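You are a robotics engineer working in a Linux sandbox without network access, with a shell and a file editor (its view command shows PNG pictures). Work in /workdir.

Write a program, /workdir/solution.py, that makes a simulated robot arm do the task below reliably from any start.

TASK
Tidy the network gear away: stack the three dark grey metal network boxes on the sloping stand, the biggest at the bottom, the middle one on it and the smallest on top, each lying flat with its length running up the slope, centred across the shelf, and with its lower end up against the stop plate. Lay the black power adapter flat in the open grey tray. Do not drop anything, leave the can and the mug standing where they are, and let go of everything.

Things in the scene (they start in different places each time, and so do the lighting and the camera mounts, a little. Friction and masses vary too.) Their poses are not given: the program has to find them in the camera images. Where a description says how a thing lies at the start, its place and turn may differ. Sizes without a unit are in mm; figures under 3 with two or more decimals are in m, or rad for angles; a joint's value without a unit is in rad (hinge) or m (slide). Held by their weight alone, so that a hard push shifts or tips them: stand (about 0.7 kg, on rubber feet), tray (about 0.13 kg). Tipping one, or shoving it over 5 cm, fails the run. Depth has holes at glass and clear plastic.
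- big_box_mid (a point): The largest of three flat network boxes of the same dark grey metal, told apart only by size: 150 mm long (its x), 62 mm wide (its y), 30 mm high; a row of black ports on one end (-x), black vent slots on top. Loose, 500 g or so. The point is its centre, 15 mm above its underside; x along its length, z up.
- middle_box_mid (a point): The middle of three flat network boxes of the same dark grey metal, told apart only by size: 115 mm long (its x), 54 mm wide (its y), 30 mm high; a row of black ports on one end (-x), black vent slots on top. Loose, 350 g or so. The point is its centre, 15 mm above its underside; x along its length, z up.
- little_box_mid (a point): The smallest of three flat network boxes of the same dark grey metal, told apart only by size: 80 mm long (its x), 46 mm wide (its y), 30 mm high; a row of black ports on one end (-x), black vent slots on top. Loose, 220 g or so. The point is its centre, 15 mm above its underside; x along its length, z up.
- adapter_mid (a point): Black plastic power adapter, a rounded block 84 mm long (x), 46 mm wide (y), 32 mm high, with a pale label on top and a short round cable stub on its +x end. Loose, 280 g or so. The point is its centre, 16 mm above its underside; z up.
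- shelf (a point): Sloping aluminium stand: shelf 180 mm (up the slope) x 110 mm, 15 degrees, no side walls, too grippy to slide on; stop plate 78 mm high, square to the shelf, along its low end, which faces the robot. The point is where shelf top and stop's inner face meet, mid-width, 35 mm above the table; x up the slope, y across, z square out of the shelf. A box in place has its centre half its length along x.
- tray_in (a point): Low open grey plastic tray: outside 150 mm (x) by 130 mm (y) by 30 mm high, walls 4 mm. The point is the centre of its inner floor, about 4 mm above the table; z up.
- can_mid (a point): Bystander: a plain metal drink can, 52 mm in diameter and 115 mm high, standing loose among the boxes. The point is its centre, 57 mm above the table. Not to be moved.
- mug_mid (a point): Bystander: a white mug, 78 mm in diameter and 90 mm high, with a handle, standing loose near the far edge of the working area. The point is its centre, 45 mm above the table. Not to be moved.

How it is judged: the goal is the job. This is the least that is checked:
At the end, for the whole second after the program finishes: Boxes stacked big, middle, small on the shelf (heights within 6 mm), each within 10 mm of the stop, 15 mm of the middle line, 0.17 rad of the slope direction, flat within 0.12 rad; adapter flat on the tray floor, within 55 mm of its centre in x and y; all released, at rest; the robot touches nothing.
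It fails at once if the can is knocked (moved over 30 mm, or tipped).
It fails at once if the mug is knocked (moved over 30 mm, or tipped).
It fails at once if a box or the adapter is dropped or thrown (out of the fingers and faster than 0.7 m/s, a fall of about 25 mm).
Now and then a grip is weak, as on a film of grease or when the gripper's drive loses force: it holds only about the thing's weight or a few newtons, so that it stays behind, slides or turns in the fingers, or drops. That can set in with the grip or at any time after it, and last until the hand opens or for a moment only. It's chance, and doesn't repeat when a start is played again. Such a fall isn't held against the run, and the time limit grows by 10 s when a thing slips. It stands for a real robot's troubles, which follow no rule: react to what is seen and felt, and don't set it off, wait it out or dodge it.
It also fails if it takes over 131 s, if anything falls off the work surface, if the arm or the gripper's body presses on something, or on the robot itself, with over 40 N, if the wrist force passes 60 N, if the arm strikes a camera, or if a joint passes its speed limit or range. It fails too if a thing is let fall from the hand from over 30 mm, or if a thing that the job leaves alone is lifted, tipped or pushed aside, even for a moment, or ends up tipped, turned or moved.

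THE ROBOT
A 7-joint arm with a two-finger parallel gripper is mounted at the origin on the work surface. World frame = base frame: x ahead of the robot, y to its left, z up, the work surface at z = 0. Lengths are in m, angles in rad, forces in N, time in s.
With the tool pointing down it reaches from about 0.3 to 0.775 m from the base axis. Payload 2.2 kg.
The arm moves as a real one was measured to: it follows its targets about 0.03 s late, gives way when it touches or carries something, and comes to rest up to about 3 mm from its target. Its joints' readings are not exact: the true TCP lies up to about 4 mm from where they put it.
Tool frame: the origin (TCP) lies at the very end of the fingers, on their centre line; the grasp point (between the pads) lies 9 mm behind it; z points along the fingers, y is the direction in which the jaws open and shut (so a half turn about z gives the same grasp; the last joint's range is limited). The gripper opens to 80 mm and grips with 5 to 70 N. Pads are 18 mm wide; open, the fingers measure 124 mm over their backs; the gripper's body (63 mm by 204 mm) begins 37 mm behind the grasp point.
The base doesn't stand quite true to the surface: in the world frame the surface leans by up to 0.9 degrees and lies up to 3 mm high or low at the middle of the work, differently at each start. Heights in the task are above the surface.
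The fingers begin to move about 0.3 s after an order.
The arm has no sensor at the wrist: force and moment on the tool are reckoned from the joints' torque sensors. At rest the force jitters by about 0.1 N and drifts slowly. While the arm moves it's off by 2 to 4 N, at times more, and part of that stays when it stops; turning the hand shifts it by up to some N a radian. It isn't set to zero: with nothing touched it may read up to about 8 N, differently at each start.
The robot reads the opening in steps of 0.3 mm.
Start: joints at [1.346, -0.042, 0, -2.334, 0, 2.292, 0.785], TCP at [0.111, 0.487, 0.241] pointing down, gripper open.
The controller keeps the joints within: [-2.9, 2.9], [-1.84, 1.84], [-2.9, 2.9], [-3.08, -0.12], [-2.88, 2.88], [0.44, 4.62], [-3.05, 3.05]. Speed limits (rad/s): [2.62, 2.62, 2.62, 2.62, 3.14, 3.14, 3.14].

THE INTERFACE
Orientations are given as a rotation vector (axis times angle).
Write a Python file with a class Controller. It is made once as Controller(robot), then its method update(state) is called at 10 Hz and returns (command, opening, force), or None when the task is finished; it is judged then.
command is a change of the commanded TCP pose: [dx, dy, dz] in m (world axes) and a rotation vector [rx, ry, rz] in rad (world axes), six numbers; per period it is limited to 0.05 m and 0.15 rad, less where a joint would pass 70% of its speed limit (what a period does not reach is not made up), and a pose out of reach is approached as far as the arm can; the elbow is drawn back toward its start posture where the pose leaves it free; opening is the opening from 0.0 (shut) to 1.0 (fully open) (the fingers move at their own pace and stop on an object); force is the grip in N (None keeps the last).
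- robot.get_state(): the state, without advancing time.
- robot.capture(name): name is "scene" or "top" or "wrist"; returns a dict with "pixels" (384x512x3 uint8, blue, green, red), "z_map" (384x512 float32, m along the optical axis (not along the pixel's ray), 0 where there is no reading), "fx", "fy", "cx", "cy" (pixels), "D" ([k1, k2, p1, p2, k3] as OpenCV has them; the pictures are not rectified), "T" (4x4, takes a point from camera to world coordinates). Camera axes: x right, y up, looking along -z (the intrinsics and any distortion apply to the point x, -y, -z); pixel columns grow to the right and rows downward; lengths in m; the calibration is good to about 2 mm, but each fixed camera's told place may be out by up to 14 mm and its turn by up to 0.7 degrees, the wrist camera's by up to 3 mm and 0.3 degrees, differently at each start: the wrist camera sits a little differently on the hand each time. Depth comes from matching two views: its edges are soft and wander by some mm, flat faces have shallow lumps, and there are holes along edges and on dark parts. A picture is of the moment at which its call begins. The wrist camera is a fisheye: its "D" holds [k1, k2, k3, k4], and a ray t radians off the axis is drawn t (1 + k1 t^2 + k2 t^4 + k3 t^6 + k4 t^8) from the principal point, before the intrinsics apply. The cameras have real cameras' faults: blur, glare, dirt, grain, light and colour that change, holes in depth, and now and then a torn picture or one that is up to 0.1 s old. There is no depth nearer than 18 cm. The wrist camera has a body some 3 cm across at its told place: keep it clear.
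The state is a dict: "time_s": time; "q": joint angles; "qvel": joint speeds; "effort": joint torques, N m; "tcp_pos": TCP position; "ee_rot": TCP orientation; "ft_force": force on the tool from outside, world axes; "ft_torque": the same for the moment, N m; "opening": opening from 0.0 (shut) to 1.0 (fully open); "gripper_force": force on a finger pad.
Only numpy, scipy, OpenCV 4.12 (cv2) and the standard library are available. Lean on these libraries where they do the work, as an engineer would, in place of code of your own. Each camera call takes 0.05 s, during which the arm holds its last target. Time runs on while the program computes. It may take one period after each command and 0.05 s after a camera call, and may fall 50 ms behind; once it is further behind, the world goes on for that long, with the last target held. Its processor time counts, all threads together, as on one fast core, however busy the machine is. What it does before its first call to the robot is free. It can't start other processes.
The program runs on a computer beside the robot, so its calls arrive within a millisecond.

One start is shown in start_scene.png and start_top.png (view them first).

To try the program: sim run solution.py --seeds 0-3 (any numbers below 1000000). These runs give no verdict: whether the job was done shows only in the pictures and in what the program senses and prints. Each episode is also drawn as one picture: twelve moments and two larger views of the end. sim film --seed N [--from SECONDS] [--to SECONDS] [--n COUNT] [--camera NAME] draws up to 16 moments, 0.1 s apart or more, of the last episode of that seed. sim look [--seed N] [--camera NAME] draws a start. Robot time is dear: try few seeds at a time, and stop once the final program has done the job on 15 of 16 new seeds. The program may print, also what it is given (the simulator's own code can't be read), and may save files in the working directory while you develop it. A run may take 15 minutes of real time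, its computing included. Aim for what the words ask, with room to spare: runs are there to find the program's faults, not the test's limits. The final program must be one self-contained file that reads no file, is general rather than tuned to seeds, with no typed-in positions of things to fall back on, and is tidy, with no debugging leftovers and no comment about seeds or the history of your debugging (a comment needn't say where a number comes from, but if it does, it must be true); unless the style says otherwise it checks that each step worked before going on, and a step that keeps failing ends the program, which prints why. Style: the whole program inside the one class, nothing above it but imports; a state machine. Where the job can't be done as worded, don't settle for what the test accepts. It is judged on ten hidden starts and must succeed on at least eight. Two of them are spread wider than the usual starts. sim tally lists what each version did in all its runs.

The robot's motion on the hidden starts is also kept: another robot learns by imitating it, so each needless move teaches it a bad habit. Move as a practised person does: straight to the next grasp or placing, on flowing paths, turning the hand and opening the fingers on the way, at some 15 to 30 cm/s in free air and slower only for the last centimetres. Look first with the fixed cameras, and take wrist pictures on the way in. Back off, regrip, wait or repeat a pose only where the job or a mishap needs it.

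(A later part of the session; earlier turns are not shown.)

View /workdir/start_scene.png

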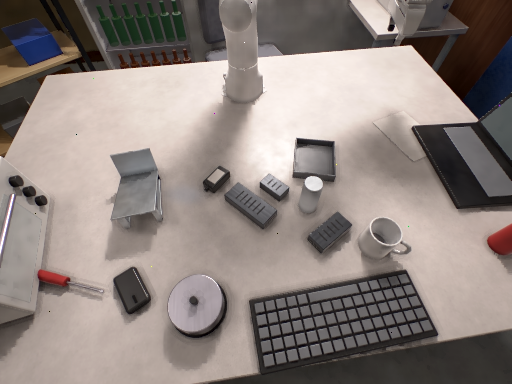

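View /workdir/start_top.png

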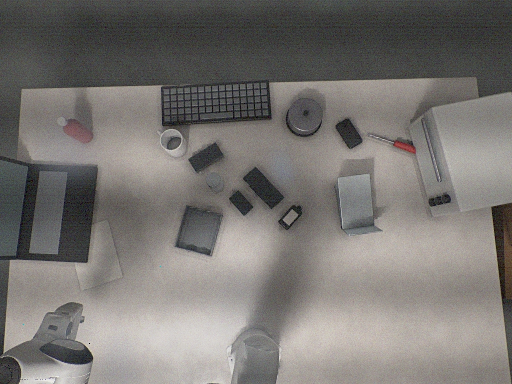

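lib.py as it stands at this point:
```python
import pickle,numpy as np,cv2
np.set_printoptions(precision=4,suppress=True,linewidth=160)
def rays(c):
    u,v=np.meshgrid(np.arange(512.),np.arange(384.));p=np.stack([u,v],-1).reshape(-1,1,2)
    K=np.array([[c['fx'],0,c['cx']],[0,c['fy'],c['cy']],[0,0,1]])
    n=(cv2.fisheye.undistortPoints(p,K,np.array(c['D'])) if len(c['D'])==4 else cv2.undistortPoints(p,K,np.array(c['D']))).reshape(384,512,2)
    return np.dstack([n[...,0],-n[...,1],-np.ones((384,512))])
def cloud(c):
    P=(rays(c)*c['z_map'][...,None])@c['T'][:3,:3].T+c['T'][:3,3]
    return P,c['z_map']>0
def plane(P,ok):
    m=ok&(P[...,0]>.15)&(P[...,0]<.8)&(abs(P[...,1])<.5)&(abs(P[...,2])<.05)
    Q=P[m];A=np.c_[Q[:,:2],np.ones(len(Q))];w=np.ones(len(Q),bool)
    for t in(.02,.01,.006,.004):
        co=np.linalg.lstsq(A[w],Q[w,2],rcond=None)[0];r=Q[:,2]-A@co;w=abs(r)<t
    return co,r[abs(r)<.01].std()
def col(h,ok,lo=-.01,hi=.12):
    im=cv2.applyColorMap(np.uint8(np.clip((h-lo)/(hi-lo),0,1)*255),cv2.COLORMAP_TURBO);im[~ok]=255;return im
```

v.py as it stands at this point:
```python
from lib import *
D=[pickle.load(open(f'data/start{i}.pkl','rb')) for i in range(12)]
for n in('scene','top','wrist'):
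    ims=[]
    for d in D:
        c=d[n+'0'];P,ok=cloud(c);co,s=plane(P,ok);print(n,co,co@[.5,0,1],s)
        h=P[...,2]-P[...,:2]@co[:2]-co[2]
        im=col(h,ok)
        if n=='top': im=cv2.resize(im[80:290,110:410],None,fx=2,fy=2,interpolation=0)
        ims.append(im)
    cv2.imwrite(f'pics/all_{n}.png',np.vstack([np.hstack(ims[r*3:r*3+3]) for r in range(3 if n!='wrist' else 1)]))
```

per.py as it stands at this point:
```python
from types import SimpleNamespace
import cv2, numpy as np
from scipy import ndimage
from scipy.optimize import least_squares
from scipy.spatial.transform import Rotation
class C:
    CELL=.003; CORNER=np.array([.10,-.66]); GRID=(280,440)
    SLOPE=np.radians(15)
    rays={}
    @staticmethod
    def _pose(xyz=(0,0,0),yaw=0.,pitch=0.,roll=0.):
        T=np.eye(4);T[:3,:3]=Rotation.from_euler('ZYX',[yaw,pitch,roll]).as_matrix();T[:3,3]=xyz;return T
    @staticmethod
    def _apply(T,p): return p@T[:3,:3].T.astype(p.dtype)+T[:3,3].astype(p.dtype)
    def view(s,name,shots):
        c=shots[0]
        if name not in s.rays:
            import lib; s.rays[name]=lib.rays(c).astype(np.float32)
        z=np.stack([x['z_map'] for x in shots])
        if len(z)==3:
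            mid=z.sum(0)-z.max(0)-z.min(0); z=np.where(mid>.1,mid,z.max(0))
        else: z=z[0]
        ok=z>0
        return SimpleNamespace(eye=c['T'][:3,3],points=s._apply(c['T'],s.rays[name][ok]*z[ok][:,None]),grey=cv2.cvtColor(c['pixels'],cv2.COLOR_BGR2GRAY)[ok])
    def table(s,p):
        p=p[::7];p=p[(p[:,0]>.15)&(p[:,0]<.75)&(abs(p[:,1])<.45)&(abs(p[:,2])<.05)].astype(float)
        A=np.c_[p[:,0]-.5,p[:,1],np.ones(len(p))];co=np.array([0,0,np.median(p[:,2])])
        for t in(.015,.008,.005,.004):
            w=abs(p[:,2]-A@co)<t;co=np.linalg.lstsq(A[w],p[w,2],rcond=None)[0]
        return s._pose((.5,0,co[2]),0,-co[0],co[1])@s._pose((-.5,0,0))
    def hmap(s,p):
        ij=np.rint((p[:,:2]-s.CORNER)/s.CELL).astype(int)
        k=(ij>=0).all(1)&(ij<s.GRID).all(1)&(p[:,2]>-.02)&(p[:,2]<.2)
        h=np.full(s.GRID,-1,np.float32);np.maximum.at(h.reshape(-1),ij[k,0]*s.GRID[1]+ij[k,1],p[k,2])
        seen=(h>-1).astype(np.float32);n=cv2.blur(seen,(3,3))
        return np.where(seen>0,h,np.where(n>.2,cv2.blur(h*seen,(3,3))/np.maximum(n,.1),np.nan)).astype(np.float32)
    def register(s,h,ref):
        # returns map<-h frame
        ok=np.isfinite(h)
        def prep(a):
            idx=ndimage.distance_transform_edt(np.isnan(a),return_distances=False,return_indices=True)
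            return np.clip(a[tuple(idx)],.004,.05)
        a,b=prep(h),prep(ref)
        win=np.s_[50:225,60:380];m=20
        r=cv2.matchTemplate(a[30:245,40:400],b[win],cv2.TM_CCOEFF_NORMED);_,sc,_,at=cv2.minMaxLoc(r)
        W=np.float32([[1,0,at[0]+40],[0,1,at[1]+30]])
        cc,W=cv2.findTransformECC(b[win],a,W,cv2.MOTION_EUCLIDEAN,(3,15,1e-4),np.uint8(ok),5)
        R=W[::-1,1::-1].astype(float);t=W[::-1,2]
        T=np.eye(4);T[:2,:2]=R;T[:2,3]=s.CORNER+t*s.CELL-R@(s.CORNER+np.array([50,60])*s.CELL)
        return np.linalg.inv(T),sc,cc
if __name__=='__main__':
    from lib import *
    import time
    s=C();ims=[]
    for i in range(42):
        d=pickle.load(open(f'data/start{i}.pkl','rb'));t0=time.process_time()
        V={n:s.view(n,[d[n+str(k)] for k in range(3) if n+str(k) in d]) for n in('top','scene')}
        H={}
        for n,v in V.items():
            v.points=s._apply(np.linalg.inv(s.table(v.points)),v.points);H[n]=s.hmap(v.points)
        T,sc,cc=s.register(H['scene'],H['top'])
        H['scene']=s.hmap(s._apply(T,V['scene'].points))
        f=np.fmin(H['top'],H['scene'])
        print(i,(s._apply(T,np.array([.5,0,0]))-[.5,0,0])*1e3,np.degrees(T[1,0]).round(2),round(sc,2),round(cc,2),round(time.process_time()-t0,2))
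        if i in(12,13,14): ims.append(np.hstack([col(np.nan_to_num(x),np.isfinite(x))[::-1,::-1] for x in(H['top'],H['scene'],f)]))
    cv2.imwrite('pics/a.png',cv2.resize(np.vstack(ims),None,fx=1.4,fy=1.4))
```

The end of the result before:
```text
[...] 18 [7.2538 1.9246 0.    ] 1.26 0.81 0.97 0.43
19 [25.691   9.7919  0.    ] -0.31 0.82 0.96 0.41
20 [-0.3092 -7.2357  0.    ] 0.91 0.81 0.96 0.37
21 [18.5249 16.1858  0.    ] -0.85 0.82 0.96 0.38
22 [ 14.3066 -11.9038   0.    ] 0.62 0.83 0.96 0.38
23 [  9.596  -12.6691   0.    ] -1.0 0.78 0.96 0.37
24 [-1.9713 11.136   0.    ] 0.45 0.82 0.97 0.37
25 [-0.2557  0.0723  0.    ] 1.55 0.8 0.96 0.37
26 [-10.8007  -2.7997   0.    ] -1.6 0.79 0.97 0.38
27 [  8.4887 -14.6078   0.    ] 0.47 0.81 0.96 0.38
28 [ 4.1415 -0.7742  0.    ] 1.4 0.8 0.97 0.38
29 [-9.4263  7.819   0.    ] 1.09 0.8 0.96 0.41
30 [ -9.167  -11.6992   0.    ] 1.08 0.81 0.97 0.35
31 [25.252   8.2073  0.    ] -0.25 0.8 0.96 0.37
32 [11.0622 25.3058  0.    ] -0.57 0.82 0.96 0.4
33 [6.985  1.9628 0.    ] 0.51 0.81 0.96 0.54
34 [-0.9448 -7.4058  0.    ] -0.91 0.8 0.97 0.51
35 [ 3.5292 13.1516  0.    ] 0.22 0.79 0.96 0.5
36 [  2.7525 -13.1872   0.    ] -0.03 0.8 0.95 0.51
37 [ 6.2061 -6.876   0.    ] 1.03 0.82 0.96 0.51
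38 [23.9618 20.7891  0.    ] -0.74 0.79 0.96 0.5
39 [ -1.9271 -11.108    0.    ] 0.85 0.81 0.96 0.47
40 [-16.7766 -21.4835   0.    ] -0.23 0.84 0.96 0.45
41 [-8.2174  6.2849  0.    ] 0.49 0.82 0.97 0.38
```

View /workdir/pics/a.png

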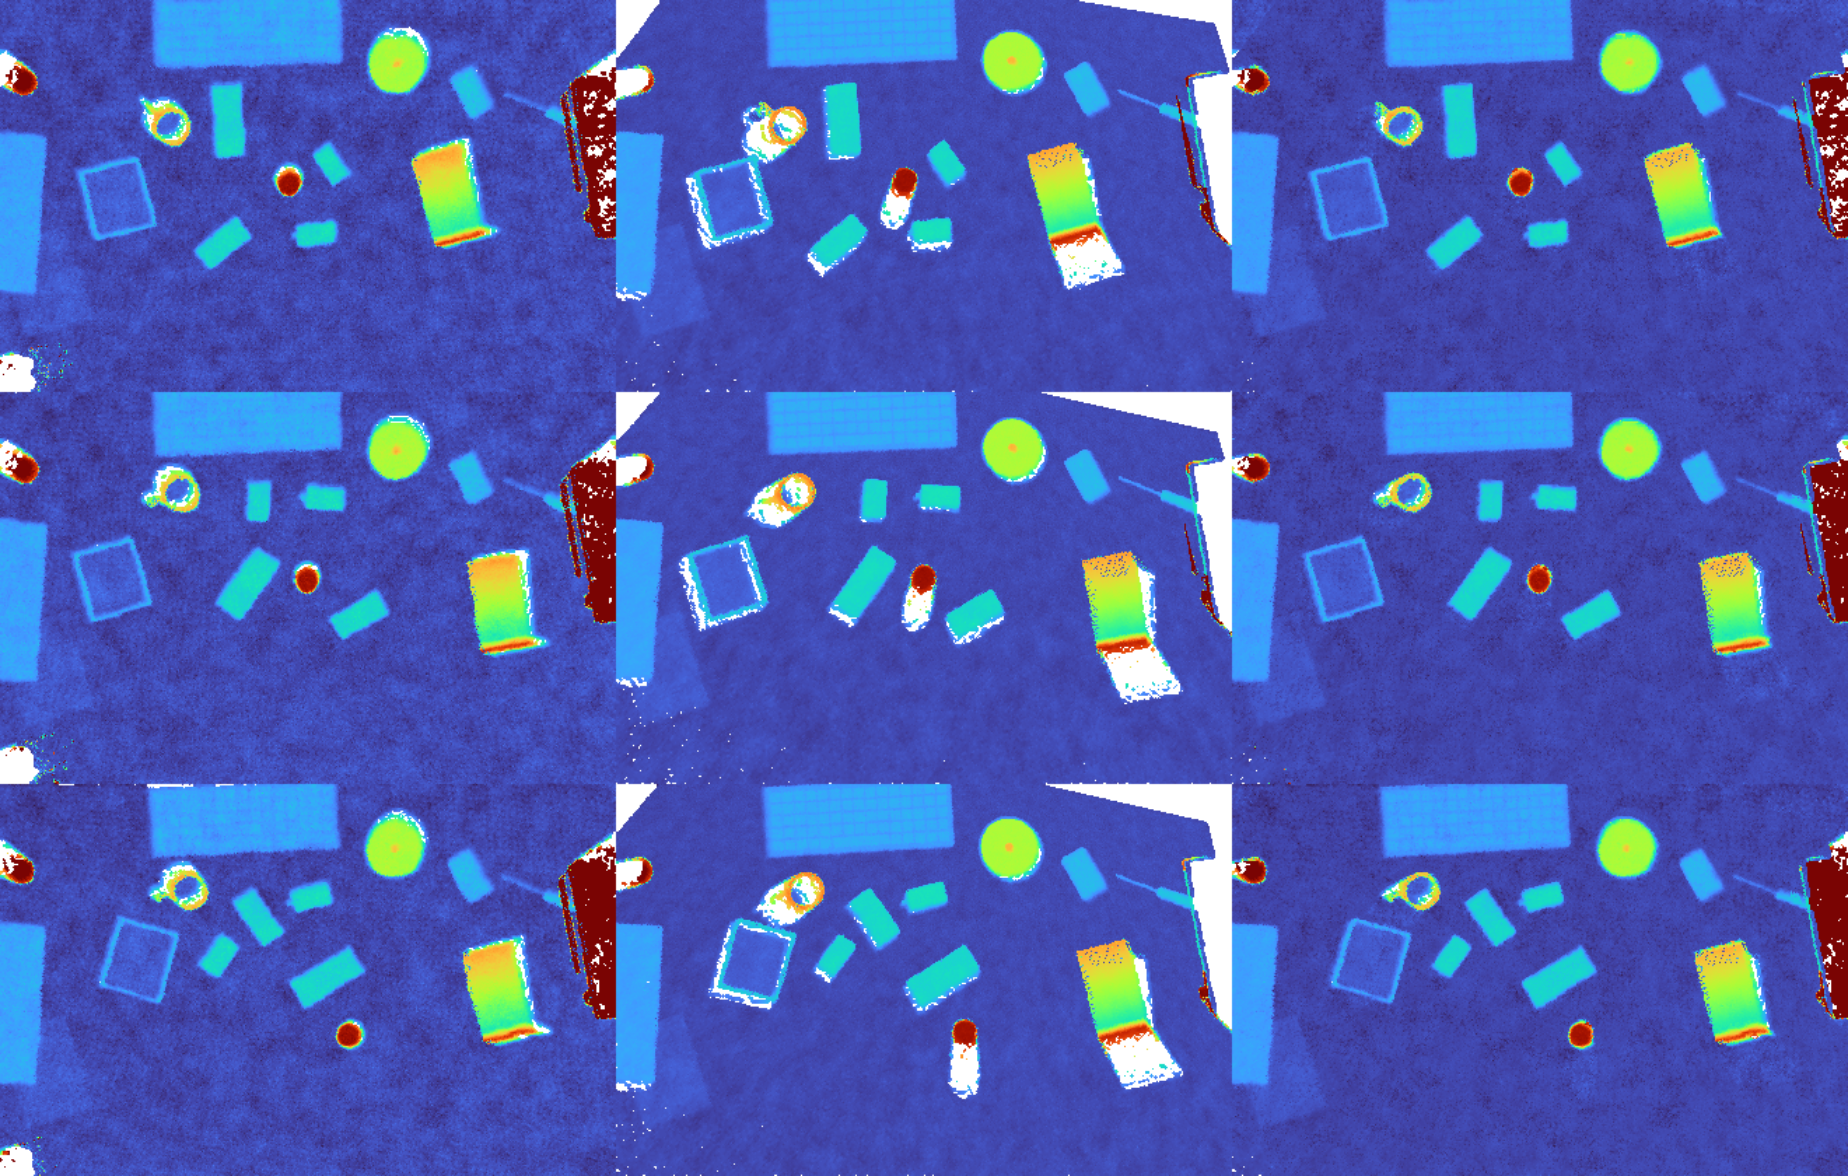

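```bash
cd /workdir; mkdir -p src; cat > src/a_head.py <<'E'
from itertools import product
from types import SimpleNamespace

import cv2
import numpy as np
from scipy import ndimage
from scipy.interpolate import BSpline, interp1d
from scipy.optimize import least_squares
from scipy.spatial.transform import Rotation
from scipy.special import expit


class Controller:
    """Stacks three network boxes on a sloping stand and lays an adapter in a tray.

    States, for each thing in turn:
        survey -> choose -> reach -> grip -> carry -> abut -> lower -> release -> choose
    and at the end choose -> leave -> done. A mishap leads through withdraw -> search
    back to choose.

    Poses are 4x4 matrices in the world frame. Height maps are kept in the map frame,
    whose xy plane is the table top.
    """

    # The things, in m and rad.
    SIZES = {"adapter": (0.084, 0.046, 0.032), "big box": (0.150, 0.062, 0.030),
             "middle box": (0.115, 0.054, 0.030), "little box": (0.080, 0.046, 0.030)}
    WEIGHTS = {"adapter": 2.7, "big box": 4.9, "middle box": 3.4, "little box": 2.2}
    STACK = ("big box", "middle box", "little box")
    SLOPE = np.radians(15)
    SHELF_HEIGHT = 0.035
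    SHELF_SIZE = np.array([0.180, 0.110])
    # Blocks as (centre, size) in the shelf's and the tray's frame.
    STAND_PARTS = (((0.090, 0, -0.002), (0.180, 0.110, 0.004)),
                   ((-0.003, 0, 0.037), (0.006, 0.110, 0.082)))
    TRAY_PARTS = (((0, 0, -0.002), (0.150, 0.130, 0.004)),
                  ((0.073, 0, 0.011), (0.004, 0.130, 0.030)),
                  ((-0.073, 0, 0.011), (0.004, 0.130, 0.030)),
                  ((0, 0.063, 0.011), (0.150, 0.004, 0.030)),
                  ((0, -0.063, 0.011), (0.150, 0.004, 0.030)))
    CAN = (0.026, 0.115)  # radius, height
    MUG = (0.039, 0.090)

    # The height map.
    CELL = 0.003
    CORNER = np.array([0.10, -0.66])
    GRID = (280, 440)
    LAYER = 0.006
    LAYERS = 34
    FAR = 0.024  # clearances are not told apart beyond this

    # The robot.
    LINKS = ((0, 0.333, 0), (0, 0, -1), (0, 0.316, 1), (0.0825, 0, 1),
             (-0.0825, 0.384, -1), (0, 0, 1), (0.088, 0, 1))  # a, d, sin(alpha)
    TOOL_LENGTH = 0.2194
    JOINT_LOW = np.array([-2.9, -1.84, -2.9, -3.08, -2.88, 0.44, -3.05])
    JOINT_HIGH = np.array([2.9, 1.84, 2.9, -0.12, 2.88, 4.62, 3.05])
    STROKE = 0.080
    PAD_DEPTH = 0.009
    PERIOD = 0.1

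    # The manner of working.
    GRIP_FORCE = 60.0
    SPEED = 0.28
    TURN_SPEED = 1.3
    ACCELERATION = 0.7
    TOUCH_SPEED = 0.018
    STANDOFF = np.array([0.005, 0, 0.005])  # from a thing's place, where feeling takes over
    MAX_TRIES = 5

E
cat > src/c_geom.py <<'E'
    # ------------------------------------------------------------------ geometry

    @staticmethod
    def _matrix(vectors):
        """Pose matrices from rows of x, y, z, yaw, pitch, roll."""
        vectors = np.asarray(vectors, float)
        poses = np.tile(np.eye(4), vectors.shape[:-1] + (1, 1))
        poses[..., :3, :3] = Rotation.from_euler("ZYX", vectors[..., 3:]).as_matrix()
        poses[..., :3, 3] = vectors[..., :3]
        return poses

    def _pose(self, x=0.0, y=0.0, z=0.0, yaw=0.0, pitch=0.0, roll=0.0):
        return self._matrix([x, y, z, yaw, pitch, roll])

    @staticmethod
    def _apply(pose, points):
        """Points taken through one pose or through each of a stack of poses."""
        pose = pose.astype(points.dtype)
        return points @ np.swapaxes(pose[..., :3, :3], -1, -2).copy() + pose[..., None, :3, 3]

    @staticmethod
    def _lattice(*spans):
        """Grid of points; each span is (first, last, count)."""
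        axes = np.meshgrid(*(np.linspace(*span) for span in spans), indexing="ij")
        return np.stack(axes, -1).reshape(-1, len(spans))

    @staticmethod
    def _difference(goal, start):
        """The move from one pose to another, as a shift and a rotation vector."""
        turn = Rotation.from_matrix(goal[:3, :3] @ start[:3, :3].T)
        return np.r_[goal[:3, 3] - start[:3, 3], turn.as_rotvec()]

    @staticmethod
    def _moved(pose, move):
        moved = pose.copy()
        moved[:3, :3] = Rotation.from_rotvec(move[3:]).as_matrix() @ pose[:3, :3]
        moved[:3, 3] += move[:3]
        return moved

    def _joint_frames(self, joints):
        frames, frame = [], np.eye(4)
        for (a, d, sin_a), c, s in zip(self.LINKS, np.cos(joints), np.sin(joints)):
            cos_a = 1 - abs(sin_a)
            frame = frame @ [[c, -s, 0, a], [s * cos_a, c * cos_a, -sin_a, -d * sin_a],
                             [s * sin_a, c * sin_a, cos_a, d * cos_a], [0, 0, 0, 1]]
            frames.append(frame)
        return np.array(frames)

    def _tool_vector(self, pose):
        """x, y, z, yaw, pitch, roll, the yaw wound as the last joint would have it."""
        yaw, pitch, roll = Rotation.from_matrix(pose[:3, :3]).as_euler("ZYX")
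        middle = np.arctan2(pose[1, 3], pose[0, 3]) + np.pi / 4
        yaw = middle + (yaw - middle + np.pi) % (2 * np.pi) - np.pi
        return np.r_[pose[:3, 3], yaw, pitch, roll % (2 * np.pi)]

    def _reachable(self, pose):
        """Whether the arm takes the tool there with its joints well within range."""
        joints = self.rest_joints.copy()
        joints[0] = np.arctan2(pose[1, 3], pose[0, 3])
        joints[6] = joints[0] + np.pi / 4 - self._tool_vector(pose)[3]
        tool = self._pose(z=self.TOOL_LENGTH, yaw=-np.pi / 4)
        for _ in range(15):
            frames = self._joint_frames(joints)
            tip = frames[-1] @ tool
            error = self._difference(pose, tip)
            if np.linalg.norm(error) < 1e-3:
                room = np.minimum(joints - self.JOINT_LOW, self.JOINT_HIGH - joints)
                return room.min() > 0.15 and joints[3] < -0.7 and frames[5, 2, 3] > 0.16
            axes = frames[:, :3, 2]
            jacobian = np.c_[np.cross(axes, tip[:3, 3] - frames[:, :3, 3]), axes].T
            jacobian[:, 2] = 0
            joints += np.clip(np.linalg.lstsq(jacobian, error, rcond=1e-3)[0], -0.5, 0.5)
        return False

E
cat > src/d_see.py <<'E'
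    # ------------------------------------------------------------------ seeing

    def _look(self, camera, shots=1):
        """A view: the camera's place, and its depth points with their brightness."""
        pictures = [self.robot.capture(camera) for _ in range(shots)]
        picture = pictures[-1]
        if camera not in self.rays:
            self.rays[camera] = self._pixel_rays(picture)
        depth = picture["z_map"]
        if shots == 3:
            depths = np.stack([each["z_map"] for each in pictures])
            median = depths.sum(0) - depths.max(0) - depths.min(0)
            depth = np.where(median > 0.1, median, depths.max(0))
        valid = np.flatnonzero(depth)
        pose = self.corrections.get(camera, np.eye(4)) @ picture["T"]
        points = self.rays[camera].take(valid, 0) * depth.take(valid)[:, None]
        grey = cv2.cvtColor(picture["pixels"], cv2.COLOR_BGR2GRAY)
        return SimpleNamespace(eye=pose[:3, 3], points=self._apply(pose, points),
                               grey=grey.take(valid), picture=picture)

    @staticmethod
    def _lens(picture):
        matrix = [[picture["fx"], 0, picture["cx"]], [0, picture["fy"], picture["cy"]], [0, 0, 1]]
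        return np.array(matrix), np.asarray(picture["D"], float)

    def _pixel_rays(self, picture):
        rows, columns = np.indices(picture["z_map"].shape, np.float32)
        pixels = np.dstack([columns, rows]).reshape(-1, 1, 2)
        model = cv2.fisheye if len(picture["D"]) == 4 else cv2
        x, y = model.undistortPoints(pixels, *self._lens(picture)).reshape(-1, 2).T
        return np.stack([x, -y, -np.ones_like(x)], 1)

    def _shift_view(self, view, pose):
        view.eye = self._apply(pose, view.eye[None])[0]
        view.points = self._apply(pose, view.points)

    def _fit_table(self, view):
        """The pose that takes the world's xy plane onto the table as this view sees it."""
        points = view.points[::11].astype(float)
        x, y, z = points[(np.abs(points - [0.45, 0, 0]) < [0.3, 0.45, 0.05]).all(1)].T
        terms = np.c_[x, y, np.ones_like(x)]
        plane = np.array([0, 0, np.median(z)])
        for band in (0.015, 0.008, 0.005, 0.004):
            near = np.abs(z - terms @ plane) < band
            plane = np.linalg.lstsq(terms[near], z[near], rcond=None)[0]
        return self._pose(z=plane[2], pitch=-plane[0], roll=plane[1])

    def _height_map(self, view, frame):
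        """Highest point in each cell of the frame's xy plane; NaN where nothing is seen."""
        x, y, z = self._apply(np.linalg.inv(frame), view.points).T
        i = np.rint((x - float(self.CORNER[0])) / self.CELL).astype(int)
        j = np.rint((y - float(self.CORNER[1])) / self.CELL).astype(int)
        keep = (i >= 0) & (i < self.GRID[0]) & (j >= 0) & (j < self.GRID[1])
        keep &= (z > -0.02) & (z < 0.2)
        heights = np.full(self.GRID, -1, np.float32)
        np.maximum.at(heights.reshape(-1), (i * self.GRID[1] + j)[keep], z[keep])
        seen = np.float32(heights > -1)
        share = cv2.blur(seen, (3, 3))
        around = cv2.blur(heights * seen, (3, 3)) / np.where(share > 0.2, share, np.nan)
        return np.where(seen > 0, heights, around)

    @staticmethod
    def _filled(heights):
        nearest = ndimage.distance_transform_edt(np.isnan(heights), return_distances=False,
                                                 return_indices=True)
        return heights[tuple(nearest)]

    def _register(self, heights, reference):
        """The reference map's frame within that of another height map, or None."""
        seen = np.isfinite(heights)
        first, reach = np.array([50, 60]), 18
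        moving = np.clip(self._filled(heights), 0.004, 0.05)
        template = np.clip(reference[first[0]:-first[0], first[1]:-first[1]], 0.004, 0.05)
        i, j = first - reach
        scores = cv2.matchTemplate(np.where(seen, moving, 0.008)[i:-i, j:-j], template,
                                   cv2.TM_CCOEFF_NORMED)
        column, row = cv2.minMaxLoc(scores)[3]
        warp = np.float32([[1, 0, column + j], [0, 1, row + i]])
        until = (cv2.TERM_CRITERIA_COUNT | cv2.TERM_CRITERIA_EPS, 10, 2e-4)
        try:
            match, warp = cv2.findTransformECC(template, moving, warp, cv2.MOTION_EUCLIDEAN,
                                               until, np.uint8(seen), 5)
        except cv2.error:
            return None
        pose = self._pose(yaw=np.arcsin(warp[0, 1]))
        pose[:2, 3] = (self.CORNER + warp[::-1, 2] * self.CELL
                       - pose[:2, :2] @ (self.CORNER + first * self.CELL))
        return pose if match > 0.75 else None

    def _draw_block(self, heights, pose, size, corner):
        """Raise a height map to the upper faces of a block."""
        half = np.asarray(size) / 2
        extent = np.abs(pose[:2, :3]) @ half
        low, high = np.clip((pose[:2, 3] - corner + [-extent, extent]) / self.CELL + [[0], [2]],
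                            0, heights.shape).astype(int)
        window = heights[low[0]:high[0], low[1]:high[1]]
        feet = (np.moveaxis(np.indices(window.shape), 0, -1) + low) * self.CELL + corner
        feet = (feet - pose[:2, 3]) @ pose[:2, :3] - pose[2, 3] * pose[2, :3]
        up = np.where(np.abs(pose[2, :3]) < 1e-6, 1e-6, pose[2, :3])
        top = (half / np.abs(up) - feet / up).min(-1)
        bottom = (-half / np.abs(up) - feet / up).max(-1)
        np.maximum(window, np.where(top >= bottom, top, 0), out=window)

    def _draw(self, heights, pose, parts):
        """Raise a height map to blocks given in the frame of a pose in the world."""
        pose = np.linalg.inv(self.table) @ pose
        for centre, size in parts:
            self._draw_block(heights, pose @ self._pose(*centre), size, self.CORNER)
        return heights

    def _footprint(self, pose, parts, margin):
        drawn = self._draw(np.zeros(self.GRID, np.float32), pose, parts)
        return cv2.distanceTransform(np.uint8(drawn == 0), cv2.DIST_L2, 3) * self.CELL <= margin

    def _match(self, heights, template, mask):
        """(rms error, x, y) of the best place for a square template in a height map."""
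        errors = cv2.matchTemplate(heights[::2, ::2], template[::2, ::2], cv2.TM_SQDIFF,
                                   mask=np.float32(mask[::2, ::2]))
        error, _, at, _ = cv2.minMaxLoc(errors)
        x, y = self.CORNER + (2 * np.array(at[::-1]) + len(template) // 2) * self.CELL
        return np.sqrt(max(error, 0) / mask[::2, ::2].sum()), x, y

    def _find_fixture(self, heights, rest, parts, yaws):
        """Pose of the stand or the tray, and how far off the map is from its shape."""
        half = 46
        corner = np.full(2, -half * self.CELL)
        heights = cv2.GaussianBlur(heights, (0, 0), 1.2)

        def template(yaw):
            drawn = np.zeros((2 * half + 1,) * 2, np.float32)
            base = self._pose(yaw=yaw) @ rest
            for centre, size in parts:
                self._draw_block(drawn, base @ self._pose(*centre), size, corner)
            mask = cv2.dilate(np.uint8(drawn > 0), np.ones((7, 7))) > 0
            return cv2.GaussianBlur(drawn, (0, 0), 1.5), mask

        _, x, y, yaw = min((*self._match(heights, *template(yaw)), yaw) for yaw in yaws)
        shape, mask = template(yaw)
        cells = np.c_[np.argwhere(mask) * self.CELL + corner, shape[mask]]

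        def misfit(place):
            points = self._apply(self._pose(*place[:2], yaw=place[2]), cells)
            at = (points[:, :2] - self.CORNER) / self.CELL
            return ndimage.map_coordinates(heights, at.T, float, order=1) - points[:, 2]

        fit = least_squares(misfit, [x, y, 0], x_scale=[1, 1, 10], max_nfev=12)
        pose = self.table @ self._pose(*fit.x[:2], yaw=yaw + fit.x[2]) @ rest
        return pose, fit.fun.std() / shape[mask].std()

    def _find_round(self, heights, radius, height, hollow):
        """Each cell's distance from the axis of the can or the mug."""
        distance = np.hypot(*(np.indices((41, 41)) - 20)) * self.CELL
        solid = (distance < radius) & (distance > (radius - 0.009 if hollow else -1))
        mask = solid | ((distance > radius + 0.006) & (distance < radius + 0.015))
        if hollow:
            mask |= distance < radius / 3
        _, x, y = self._match(heights, np.float32(solid * height), mask)
        cells = np.moveaxis(np.indices(self.GRID), 0, -1) * self.CELL + self.CORNER
        near = np.linalg.norm(cells - [x, y], axis=-1) < radius + 0.006
        high = np.float32(cells[near & (heights > 0.6 * height)])
        centre = cv2.minEnclosingCircle(high)[0] if len(high) else (x, y)
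        return np.linalg.norm(cells - centre, axis=-1)

    def _fit_face(self, views, face, size, tilting=False):
        """Fit a rectangular face of known size to depth, starting from a pose near it.

        Rays either end in a thin slab under the face or pass it by; the outline that best
        parts the two kinds is not drawn aside by holes or by things in front.
        Returns the face's pose and its measured size, or None if it is not there.
        """
        half, slab = np.asarray(size[:2]) / 2, 0.012
        points, eyes = [], []
        for view in views:
            axis = np.float32(face[:3, 3] - view.eye)
            rays = view.points - np.float32(view.eye)
            cone = np.sqrt(max(axis @ axis - (np.hypot(*half) + 0.02) ** 2, 0))
            near = rays @ axis > cone * np.sqrt(np.einsum("ij,ij->i", rays, rays))
            points.append(view.points[near])
            eyes.append(np.tile(view.eye, (near.sum(), 1)))
        points, eyes = np.vstack(points).astype(float), np.vstack(eyes)
        for band in (0.012, 0.005):
            local = self._apply(np.linalg.inv(face), points)
            x, y, z = local[(np.abs(local) < np.r_[half - 0.006, band]).all(1)].T
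            if len(z) < 30:
                return None
            plane = (0, 0, np.median(z))
            if tilting:
                plane = np.linalg.lstsq(np.c_[x, y, np.ones_like(x)], z, rcond=None)[0]
            face = face @ self._pose(z=plane[2], pitch=-plane[0], roll=plane[1])
        points, eyes = (self._apply(np.linalg.inv(face), each) for each in (points, eyes))
        slant = (points - eyes)[:, :2] / (points - eyes)[:, 2:]
        crossing = points[:, :2] - slant * (points[:, 2:] + slab / 2)
        limit = half + np.abs(slant) * slab / 2
        use = np.flatnonzero((np.abs((np.abs(crossing) - limit).max(1)) < 0.016)
                             & (points[:, 2] < 0.008))
        use = use[::len(use) // 2500 + 1]
        crossing, limit, hit = crossing[use], limit[use], points[use, 2] > -slab
        if min(hit.sum(), (~hit).sum()) < 30:
            return None

        def misfit(guess, softness):
            c, s = np.cos(guess[2]), np.sin(guess[2])
            outside = np.abs((crossing - guess[:2]) @ [[c, -s], [s, c]]) - limit - guess[3:]
            return np.r_[expit(-np.maximum(*outside.T) / softness) - hit, 400 * guess[3:]]

        guess = np.zeros(5)
        for softness in (0.003, 0.0012):
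            fit = least_squares(misfit, guess, args=(softness,), method="lm", ftol=1e-3,
                                x_scale=[1, 1, 20, 1, 1], max_nfev=60)
            guess = fit.x
        if np.mean(np.abs(fit.fun) > 0.5) > 0.15 or np.abs(guess[3:]).max() > 0.006:
            return None
        return face @ self._pose(*guess[:2], yaw=guess[2]), 2 * (half + guess[3:])

    def _fit_thing(self, views, pose, size, tilting=False):
        """Pose of a thing's centre from its top face, or None."""
        fit = self._fit_face(views, pose @ self._pose(z=size[2] / 2), size, tilting)
        return None if fit is None else fit[0] @ self._pose(z=-size[2] / 2)

    def _paleness(self, views, pose):
        """Brightness of the middle of a thing's top against the table round it."""
        ratios = []
        for view in views:
            x, y, z = self._apply(np.linalg.inv(pose), view.points).T
            label = (np.abs(x) < 0.018) & (np.abs(y) < 0.009) & (z > 0.005)
            table = (np.abs(x) < 0.09) & (np.abs(y) < 0.07) & (z < -0.008)
            if label.sum() > 10 and table.any():
                ratios.append(view.grey[label].mean() / (np.median(view.grey[table]) + 1))
        return min(ratios, default=0.0)

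    def _find_things(self, views, heights):
        """Poses by name of the things lying on the table."""
        heights = cv2.medianBlur(heights, 3)
        band = np.uint8((heights > 0.021) & (heights < 0.042))
        band = cv2.morphologyEx(band, cv2.MORPH_OPEN,
                                cv2.getStructuringElement(cv2.MORPH_ELLIPSE, (7, 7)))
        count, labels = cv2.connectedComponents(band, connectivity=4)
        found = {name: [] for name in self.STACK}
        for label in range(1, count):
            blob = labels == label
            cells = np.float32(np.argwhere(blob) * self.CELL + self.CORNER)
            centre, sides, angle = cv2.minAreaRect(cells)
            name = min(self.STACK, key=lambda each: abs(self.SIZES[each][0] - max(sides) - 0.005))
            size = self.SIZES[name]
            error = np.abs(np.sort(sides)[::-1] + 0.005 - size[:2]).max()
            height = np.median(heights[blob])
            if error < 0.018 and 0.026 < height < 0.036:
                yaw = np.radians(angle) + (np.pi / 2 if sides[0] < sides[1] else 0)
                pose = self._fit_thing(views, self.table @ self._pose(*centre, 0.015, yaw), size)
                if pose is not None:
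                    found[name].append((error + 3 * abs(height - 0.030), label, pose))
        small = [each[2] for each in sorted(found.pop("little box"))[:2]]
        poses = {name: min(each)[2] for name, each in found.items() if each}
        if len(small) == 2:
            small.sort(key=lambda pose: self._paleness(views, pose))
            poses["little box"], poses["adapter"] = small
        return poses

    def _map_scene(self):
        """Find everything with the fixed cameras; returns the names of what is missing."""
        self.corrections = {}
        top, scene = views = [self._look("top", 3), self._look("scene", 3)]
        frames = [self._fit_table(top), self._fit_table(scene)]
        from_top = self._height_map(top, frames[0])
        offset = self._register(self._height_map(scene, frames[1]), self._filled(from_top))
        if offset is None:
            return ["match between the fixed cameras"]
        frames[1] = frames[1] @ offset
        from_scene = self._height_map(scene, frames[1])
        self.table = self._moved(frames[0], self._difference(frames[1], frames[0]) / 2)
        for camera, view, frame in zip(("top", "scene"), views, frames):
            self.corrections[camera] = self.table @ np.linalg.inv(frame)
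            self._shift_view(view, self.corrections[camera])
        heights = cv2.morphologyEx(self._filled(np.fmin(from_top, from_scene)),
                                   cv2.MORPH_CLOSE, np.ones((3, 3)))
        self.first_map = heights

        poses = self._find_things(views, heights)
        rest = self._pose(x=-0.075, z=self.SHELF_HEIGHT, pitch=-self.SLOPE)
        self.shelf, stand_error = self._find_fixture(heights, rest, self.STAND_PARTS,
                                                     np.radians(np.arange(-70, 71, 10)))
        self.tray, tray_error = self._find_fixture(np.minimum(heights, 0.03), self._pose(z=0.004),
                                                   self.TRAY_PARTS,
                                                   np.radians(np.arange(-90, 90, 9)))
        missing = [name for name in self.SIZES if name not in poses]
        missing += ["stand"] * int(stand_error > 0.5) + ["tray"] * int(tray_error > 0.9)
        if missing:
            return missing

        fixed = np.where(cv2.medianBlur(heights, 3) > 0.008, heights, 0)
        for name, pose in poses.items():
            self.things[name].pose = pose
            margin = 0.018 if name == "adapter" else 0.009
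            fixed[self._footprint(pose, [((0, 0, 0), self.SIZES[name])], margin)
                  & (fixed < 0.04)] = 0
        fixed[self._footprint(self.shelf, self.STAND_PARTS, 0.012)] = 0
        can = self._find_round(fixed, *self.CAN, hollow=False) < self.CAN[0] + 0.001
        from_mug = self._find_round(np.where(can, 0, fixed), *self.MUG, hollow=True)
        mug = (from_mug < self.MUG[0] + 0.002) | ((from_mug < 0.075) & (fixed > 0.035))
        fixed[mug], fixed[can] = self.MUG[1], self.CAN[1]
        self.bystanders = can | mug
        self.fixed = self._draw(fixed, self.tray, self.TRAY_PARTS)
        return []

E
cat > src/e_plan.py <<'E'
    # ------------------------------------------------------------------ planning

    def _outline(self, thing):
        """A thing's size with room for the adapter's cable stub at either end."""
        return thing.size + ([0.03, 0, 0] if thing.name == "adapter" else 0)

    def _scene_heights(self, without):
        heights = self._draw(self.fixed.copy(), self.shelf, self.STAND_PARTS)
        for thing in self.things.values():
            if thing is not without:
                stub = self._outline(thing) * [1, 0.3, 0.5]
                self._draw(heights, thing.pose, [((0, 0, 0), thing.size), ((0, 0, 0), stub)])
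        return heights

    def _map_obstacles(self, without):
        """Tabulate the distance to everything on the table but one thing."""
        heights = self._scene_heights(without)
        levels = np.maximum(np.arange(self.LAYERS) - 0.5, 1) * self.LAYER
        flat = np.array([cv2.distanceTransform(np.uint8(heights < level), cv2.DIST_L2, 5)
                         for level in levels])
        flat = (np.clip(flat - 0.5, 0, self.FAR / self.CELL) * self.CELL) ** 2
        squares = flat.copy()
        for k in range(1, round(self.FAR / self.LAYER)):
            np.minimum(squares[k:], flat[:-k] + (k * self.LAYER) ** 2, out=squares[k:])
        self.distances = np.sqrt(squares)

    def _cells(self, poses, points):
        """Where points carried by each of some poses fall in the table of distances."""
        scale = np.diag([1 / self.CELL, 1 / self.CELL, 1 / self.LAYER, 1])
        to_cells = scale @ np.linalg.inv(self.table @ self._pose(*self.CORNER))
        cells = np.rint(self._apply(to_cells @ poses, np.float32(points))).astype(np.int32)
        return np.ravel_multi_index((cells[..., 2], cells[..., 0], cells[..., 1]),
                                    self.distances.shape, mode="clip")

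    def _clearance(self, poses, points):
        return self.distances.take(self._cells(poses, points)).min(-1)

    def _hand_points(self, gap):
        """Points on the fingers, the gripper's body, the wrist and its camera."""
        finger = self._lattice((-0.010, 0.010, 3), (0, 1, 3), (-0.046, 0, 5))
        finger[:, 1] = gap / 2 + finger[:, 1] * np.interp(finger[:, 2], [-0.03, 0], [0.022, 0.013])
        angles, depths = self._lattice((0, 2 * np.pi, 16), (-0.22, -0.12, 4)).T
        return np.vstack([
            finger, finger * [1, -1, 1],
            self._lattice((-0.0315, 0.0315, 6), (-0.102, 0.102, 19), (-0.046, -0.046, 1)),
            self._lattice((-0.0315, 0.0315, 2), (-0.102, 0.102, 13), (-0.125, -0.06, 5)),
            self._lattice(*[(-0.017, 0.017, 3)] * 3) + self.camera_place,
            np.linspace(self.camera_place * [0.4, 1, 1], self.camera_place, 4),
            np.c_[0.05 * np.cos(angles), 0.05 * np.sin(angles), depths]])

    def _load_points(self, thing, hold):
        """Points on a held thing, in the tool frame."""
        x, y, z = self._outline(thing) / 2
        return self._apply(np.linalg.inv(hold), self._lattice((-x, x, 11), (-y, y, 5), (-z, z, 2)))

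    def _places(self, thing):
        """The poses in which a thing may end, with a cost for each."""
        if thing.name == "adapter":
            return [(self.tray @ self._pose(x, y, thing.size[2] / 2, turns * np.pi / 2),
                     60 * np.hypot(x, y))
                    for x, y in ((0, 0), (0.015, 0), (-0.015, 0)) for turns in range(4)]
        height = thing.size[2] * (self.STACK.index(thing.name) + 0.5)
        return [(self.shelf @ self._pose(thing.size[0] / 2, 0, height, yaw), 0)
                for yaw in (0, np.pi)]

    def _open_places(self, thing):
        """Poses on the free table near a thing, where it can be gripped afresh."""
        heights = self._scene_heights(thing)
        low, tall = (cv2.distanceTransform(np.uint8(heights < level), cv2.DIST_L2, 5) * self.CELL
                     for level in (0.003, 0.04))
        cells = np.moveaxis(np.indices(self.GRID), 0, -1) * self.CELL + self.CORNER
        room = np.minimum(low - thing.size[0] / 2 - 0.03, tall - 0.13)
        room = np.minimum(room, 0.14 - np.abs(np.linalg.norm(cells, axis=-1) - 0.5))
        cost = np.linalg.norm(cells - thing.pose[:2, 3], axis=-1) - 10 * np.minimum(room, 0)
        yaw = np.arctan2(-thing.pose[0, 1], thing.pose[1, 1])
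        places = []
        for _ in range(3):
            best = np.unravel_index(cost.argmin(), self.GRID)
            places += [(self.table @ self._pose(*cells[best], thing.size[2] / 2, yaw + turn),
                        5 * cost[best]) for turn in (0, -0.8, 0.8)]
            cost[np.linalg.norm(cells - cells[best], axis=-1) < 0.1] = np.inf
        return places

    def _plan_grasp(self, thing, places):
        """The plainest grasp that has room both where the thing lies and at one of the places.

        The jaws always close across the thing's width. To clear a neighbour the hand may
        shift along the length, lean about the jaws' axis, grip higher or open less.
        """
        span = thing.size[0] / 2 - 0.010
        options = np.array(list(product(
            np.linspace(-span, span, 2 * round(span / 0.008) + 1), (0.001, 0.007), (0, np.pi),
            np.radians([0, -10, 10, -20, 20, -30, 30, -40, 40, -50, 50]))))
        shift, rise, flip, lean = options.T
        holds = self._matrix(np.c_[shift, 0 * shift, thing.size[2] / 2 - 0.015 + rise, flip, lean,
                                   np.full_like(shift, np.pi)]) @ self._pose(z=self.PAD_DEPTH)
        awkward = (8 * thing.weight * np.abs(shift) + (8 * thing.weight * shift) ** 2
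                   + 150 * rise + 2 * np.abs(lean) + 3 * lean ** 2)

        def crowding(clearance, wanted):
            return 12 * np.maximum(1 - clearance / wanted, 0) ** 2 + 100 * (clearance < 0.003)

        def heading(poses):
            middle = np.arctan2(poses[..., 1, 3], poses[..., 0, 3]) + np.pi / 4
            yaw = np.arctan2(-poses[..., 0, 1], poses[..., 1, 1])
            return middle + (yaw - middle) % (2 * np.pi)

        gaps = np.minimum(thing.size[1] + np.array([0.020, 0.012]), self.STROKE)
        grasps = thing.pose @ holds
        costs = np.array([crowding(self._clearance(grasps, self._hand_points(gap)), 0.015) + extra
                          for gap, extra in zip(gaps, (0, 0.8))])
        gaps = gaps[costs.argmin(0)]
        costs = costs.min(0) + awkward + 0.4 * np.abs(heading(grasps) - heading(self.target))
        poses, extras = (np.array(each) for each in zip(*places))
        released = self._hand_points(thing.size[1] + 0.010)
        best = SimpleNamespace(cost=100.0)
        for k in np.argsort(costs):
            if costs[k] >= best.cost:
                break
            ends = poses @ holds[k]
            totals = (costs[k] + extras + crowding(self._clearance(ends, released), 0.010)
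                      + 0.5 * np.abs(heading(ends) - heading(grasps[k])))
            if totals.min() < best.cost and self._reachable(grasps[k]):
                for m in np.argsort(totals):
                    if totals[m] < best.cost and self._reachable(ends[m]):
                        best = SimpleNamespace(cost=totals[m], hold=holds[k], gap=gaps[k],
                                               index=m, place=poses[m], option=options[k])
        return best

E
cat > off.py <<'E'
from lib import *
import time,sys
src=''.join(open(f'src/{f}.py').read() for f in('a_head','c_geom','d_see','e_plan'))
exec(src)
class R:
    def __init__(s,d): s.d=d;s.k={}
    def capture(s,n):
        k=s.k[n]=s.k.get(n,-1)+1
        return s.d.get(n+str(k%3),s.d[n+'0'])
ims=[];rays={}
for i in range(42):
    d=pickle.load(open(f'data/start{i}.pkl','rb'));c=Controller();c.robot=R(d);c.rays=rays
    c.things={n:SimpleNamespace(name=n,size=np.array(s),weight=c.WEIGHTS[n]) for n,s in c.SIZES.items()}
    st=d['state'];c.rest_joints=st['q'];c.target=c._moved(np.eye(4),np.r_[st['tcp_pos'],st['ee_rot']]);c.camera_place=(np.linalg.inv(c.target)@d['wrist0']['T'])[:3,3]
    if i==0: print(c._difference(c._joint_frames(st['q'])[-1]@c._pose(z=c.TOOL_LENGTH,yaw=-np.pi/4),c.target),c.camera_place)
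    log=[];f=c._find_fixture;g=c._paleness
    c._find_fixture=lambda *a:(r:=f(*a),log.append(r[1]))[0]
    c._paleness=lambda *a:(r:=g(*a),log.append(r))[0]
    t=time.process_time();m=c._map_scene();t1=time.process_time()
    print(i,m,np.round(log,2),round(t1-t,2),end=' | ')
    if m: print();continue
    h=c._scene_heights(None);ims.append(col(h,h>-1)[::-1,::-1][20:230,50:390])
    for n,th in c.things.items():
        t=time.process_time();c._map_obstacles(th);p=c._plan_grasp(th,c._places(th));t=time.process_time()-t
        fmt=lambda p:'%.1f'%p.cost+(' (%d,%d,%d)'%(p.option[0]*1e3,p.option[1]*1e3,np.degrees(p.option[3])) if p.cost<100 and (abs(p.option[0])>1e-4 or p.option[3]) else '')
        print(n[:3],fmt(p),'%.1fs'%t,end=' ')
        if p.cost>8: print('PARK',fmt(c._plan_grasp(th,c._open_places(th))),end=' ')
        th.pose=c._places(th)[0][0]
    print()
cv2.imwrite('pics/a.png',np.vstack([np.hstack(ims[r*5:r*5+5]) for r in range(len(ims)//5)]))
E
OMP_NUM_THREADS=1 OPENBLAS_NUM_THREADS=1 OPENCV_FOR_THREADS_NUM=1 python3 off.py
```

View /workdir/pics/a.png

```text
[-0.     -0.     -0.0002  0.      0.      0.    ] [ 0.0823  0.0111 -0.0926]
0 [] [1.02 0.29 0.31 0.72] 0.5 | ada 1.1 (24,1,0) 0.1s big 1.8 0.1s mid 2.9 (-23,7,0) 0.1s lit 1.7 0.1s 
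1 [] [0.39 1.02 0.38 0.62] 0.45 | ada 1.4 0.1s big 1.7 0.1s mid 1.8 0.1s lit 6.4 (-22,7,50) 0.1s 
2 [] [0.27 0.98 0.32 0.64] 0.46 | ada 2.8 (24,1,-10) 0.1s big 6.2 (32,7,0) 0.1s mid 2.6 (7,7,0) 0.1s lit 2.4 0.1s 
3 [] [0.34 1.18 0.37 0.75] 0.41 | ada 100.0 0.1s PARK 100.0 big 1.9 0.1s mid 7.2 (-39,7,-10) 0.1s lit 4.3 (-15,7,-29) 0.1s 
4 ['tray'] [0.36 1.07 0.28 1.1 ] 0.29 | 
5 [] [0.17 0.99 0.38 0.72] 0.35 | ada 100.0 0.1s PARK 100.0 big 1.7 0.1s mid 1.8 0.1s lit 1.7 0.1s 
6 ['tray'] [0.34 0.99 0.36 1.05] 0.44 | 
7 ['tray'] [0.23 1.03 0.37 1.15] 0.42 | 
8 ['tray'] [0.37 0.98 0.41 1.07] 0.31 | 
9 [] [0.24 1.09 0.37 0.56] 0.28 | ada 0.7 0.1s big 1.9 0.1s mid 2.4 (-15,7,0) 0.1s lit 1.6 0.1s 
10 [] [0.42 1.02 0.22 0.78] 0.29 | ada 0.9 0.1s big 6.3 (0,7,-10) 0.1s mid 2.0 0.1s lit 1.7 0.1s 
11 ['tray'] [0.49 1.   0.27 1.  ] 0.29 | 
12 [] [0.27 1.15 0.29 0.81] 0.3 | ada 1.1 (-24,1,0) 0.1s big 14.7 (65,7,10) 0.2s PARK 16.1 (65,7,10) mid 2.4 0.1s lit 8.0 (-22,7,-50) 0.1s PARK 5.3 (-30,1,-40) 
13 [] [0.38 0.96 0.32 0.75] 0.29 | ada 0.4 0.1s big 2.2 0.1s mid 2.9 (-7,7,0) 0.1s lit 1.7 0.1s 
14 [] [0.19 1.08 0.36 0.79] 0.46 | ada 0.6 0.1s big 5.8 (-16,7,20) 0.1s mid 1.5 0.1s lit 2.6 (15,7,0) 0.1s 
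15 [] [0.2  1.06 0.24 0.83] 0.31 | ada 1.1 (16,1,0) 0.1s big 10.7 (65,7,0) 0.1s PARK 10.5 (65,1,10) mid 1.7 0.1s lit 7.1 (-22,7,-50) 0.1s 
16 [] [0.29 1.08 0.42 0.59] 0.3 | ada 11.2 (-32,7,-40) 0.1s PARK 12.1 (-32,7,-40) big 1.8 0.1s mid 9.1 (-47,7,-50) 0.1s PARK 8.1 (-47,7,-29) lit 1.7 0.1s 
17 ['tray'] [0.34 1.   0.34 0.9 ] 0.34 | 
18 [] [0.21 1.06 0.35 0.85] 0.34 | ada 1.4 (-24,1,0) 0.1s big 3.2 (-16,7,-10) 0.1s mid 2.0 (7,7,0) 0.1s lit 2.0 (15,7,0) 0.1s 
19 ['tray'] [0.29 1.11 0.38 1.11] 0.32 | 
20 [] [0.21 1.02 0.34 0.76] 0.32 | ada 0.8 0.1s big 1.6 0.1s mid 1.6 0.1s lit 2.3 0.1s 
21 ['tray'] [0.34 1.02 0.44 0.99] 0.29 | 
22 ['tray'] [0.35 1.04 0.31 0.98] 0.31 | 
23 [] [0.11 1.13 0.35 0.56] 0.31 | ada 0.8 0.1s big 2.1 (0,7,-10) 0.1s mid 2.0 0.1s lit 1.7 0.1s 
24 ['tray'] [0.25 1.09 0.28 0.91] 0.43 | 
25 [] [0.2  1.08 0.31 0.89] 0.42 | ada 0.6 0.1s big 2.4 (0,7,-10) 0.1s mid 1.8 0.1s lit 2.4 (-7,7,-10) 0.1s 
26 [] [0.35 1.1  0.42 0.84] 0.45 | ada 1.5 (24,1,0) 0.1s big 2.0 0.1s mid 3.5 (31,7,10) 0.1s lit 2.0 0.1s 
27 [] [0.27 1.1  0.25 0.78] 0.31 | ada 1.1 (-8,1,0) 0.1s big 2.2 (0,7,-10) 0.1s mid 2.2 (-15,7,0) 0.1s lit 9.3 (-30,7,10) 0.1s PARK 4.7 (-30,1,-20) 
28 ['tray'] [0.26 1.17 0.26 0.95] 0.35 | 
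29 [] [0.35 1.01 0.29 0.87] 0.45 | ada 0.9 (-8,1,0) 0.1s big 1.8 0.1s mid 1.7 0.1s lit 2.4 0.1s 
30 [] [0.2  1.   0.28 0.87] 0.44 | ada 0.5 0.1s big 5.4 (-32,7,10) 0.1s mid 2.2 0.1s lit 5.8 0.1s 
31 [] [0.35 1.16 0.31 0.69] 0.32 | ada 1.3 0.1s big 1.6 0.1s mid 1.6 0.1s lit 6.6 (30,7,20) 0.1s 
32 [] [1.03 0.36 0.38 0.5 ] 0.38 | ada 1.2 (-8,1,0) 0.1s big 15.9 (-65,7,-29) 0.1s PARK 14.1 (-56,1,-40) mid 2.0 (0,7,-10) 0.1s lit 1.6 0.1s 
33 [] [0.38 1.11 0.3  0.9 ] 0.33 | ada 1.9 (32,1,10) 0.1s big 1.8 0.1s mid 2.2 (-7,7,0) 0.1s lit 2.0 (-7,7,0) 0.1s 
34 [] [0.2  1.03 0.32 0.8 ] 0.34 | ada 1.5 (-8,1,-10) 0.1s big 1.7 0.1s mid 1.7 0.1s lit 1.8 (7,7,0) 0.1s 
35 [] [0.34 1.01 0.41 0.78] 0.31 | ada 1.0 0.1s big 8.4 (40,7,20) 0.1s PARK 7.4 (40,1,20) mid 1.7 0.1s lit 6.2 (-22,7,29) 0.1s 
36 [] [0.25 1.03 0.33 0.74] 0.35 | ada 1.9 (32,1,0) 0.1s big 1.7 0.1s mid 1.9 0.1s lit 1.7 0.1s 
37 [] [0.2  1.08 0.23 0.77] 0.35 | ada 0.7 (-8,1,0) 0.1s big 12.4 (65,7,20) 0.1s PARK 8.9 (56,1,20) mid 2.0 (0,7,-10) 0.1s lit 6.2 (22,7,40) 0.1s 
38 ['tray'] [0.37 1.05 0.38 0.91] 0.34 | 
39 ['tray'] [0.18 0.96 0.33 0.95] 0.33 | 
40 ['tray'] [0.36 1.06 0.28 1.03] 0.32 | 
41 [] [0.1  1.07 0.28 0.84] 0.35 | ada 0.9 0.1s big 4.0 (-16,7,10) 0.1s mid 2.6 (7,7,10) 0.1s lit 1.9 0.1s
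```

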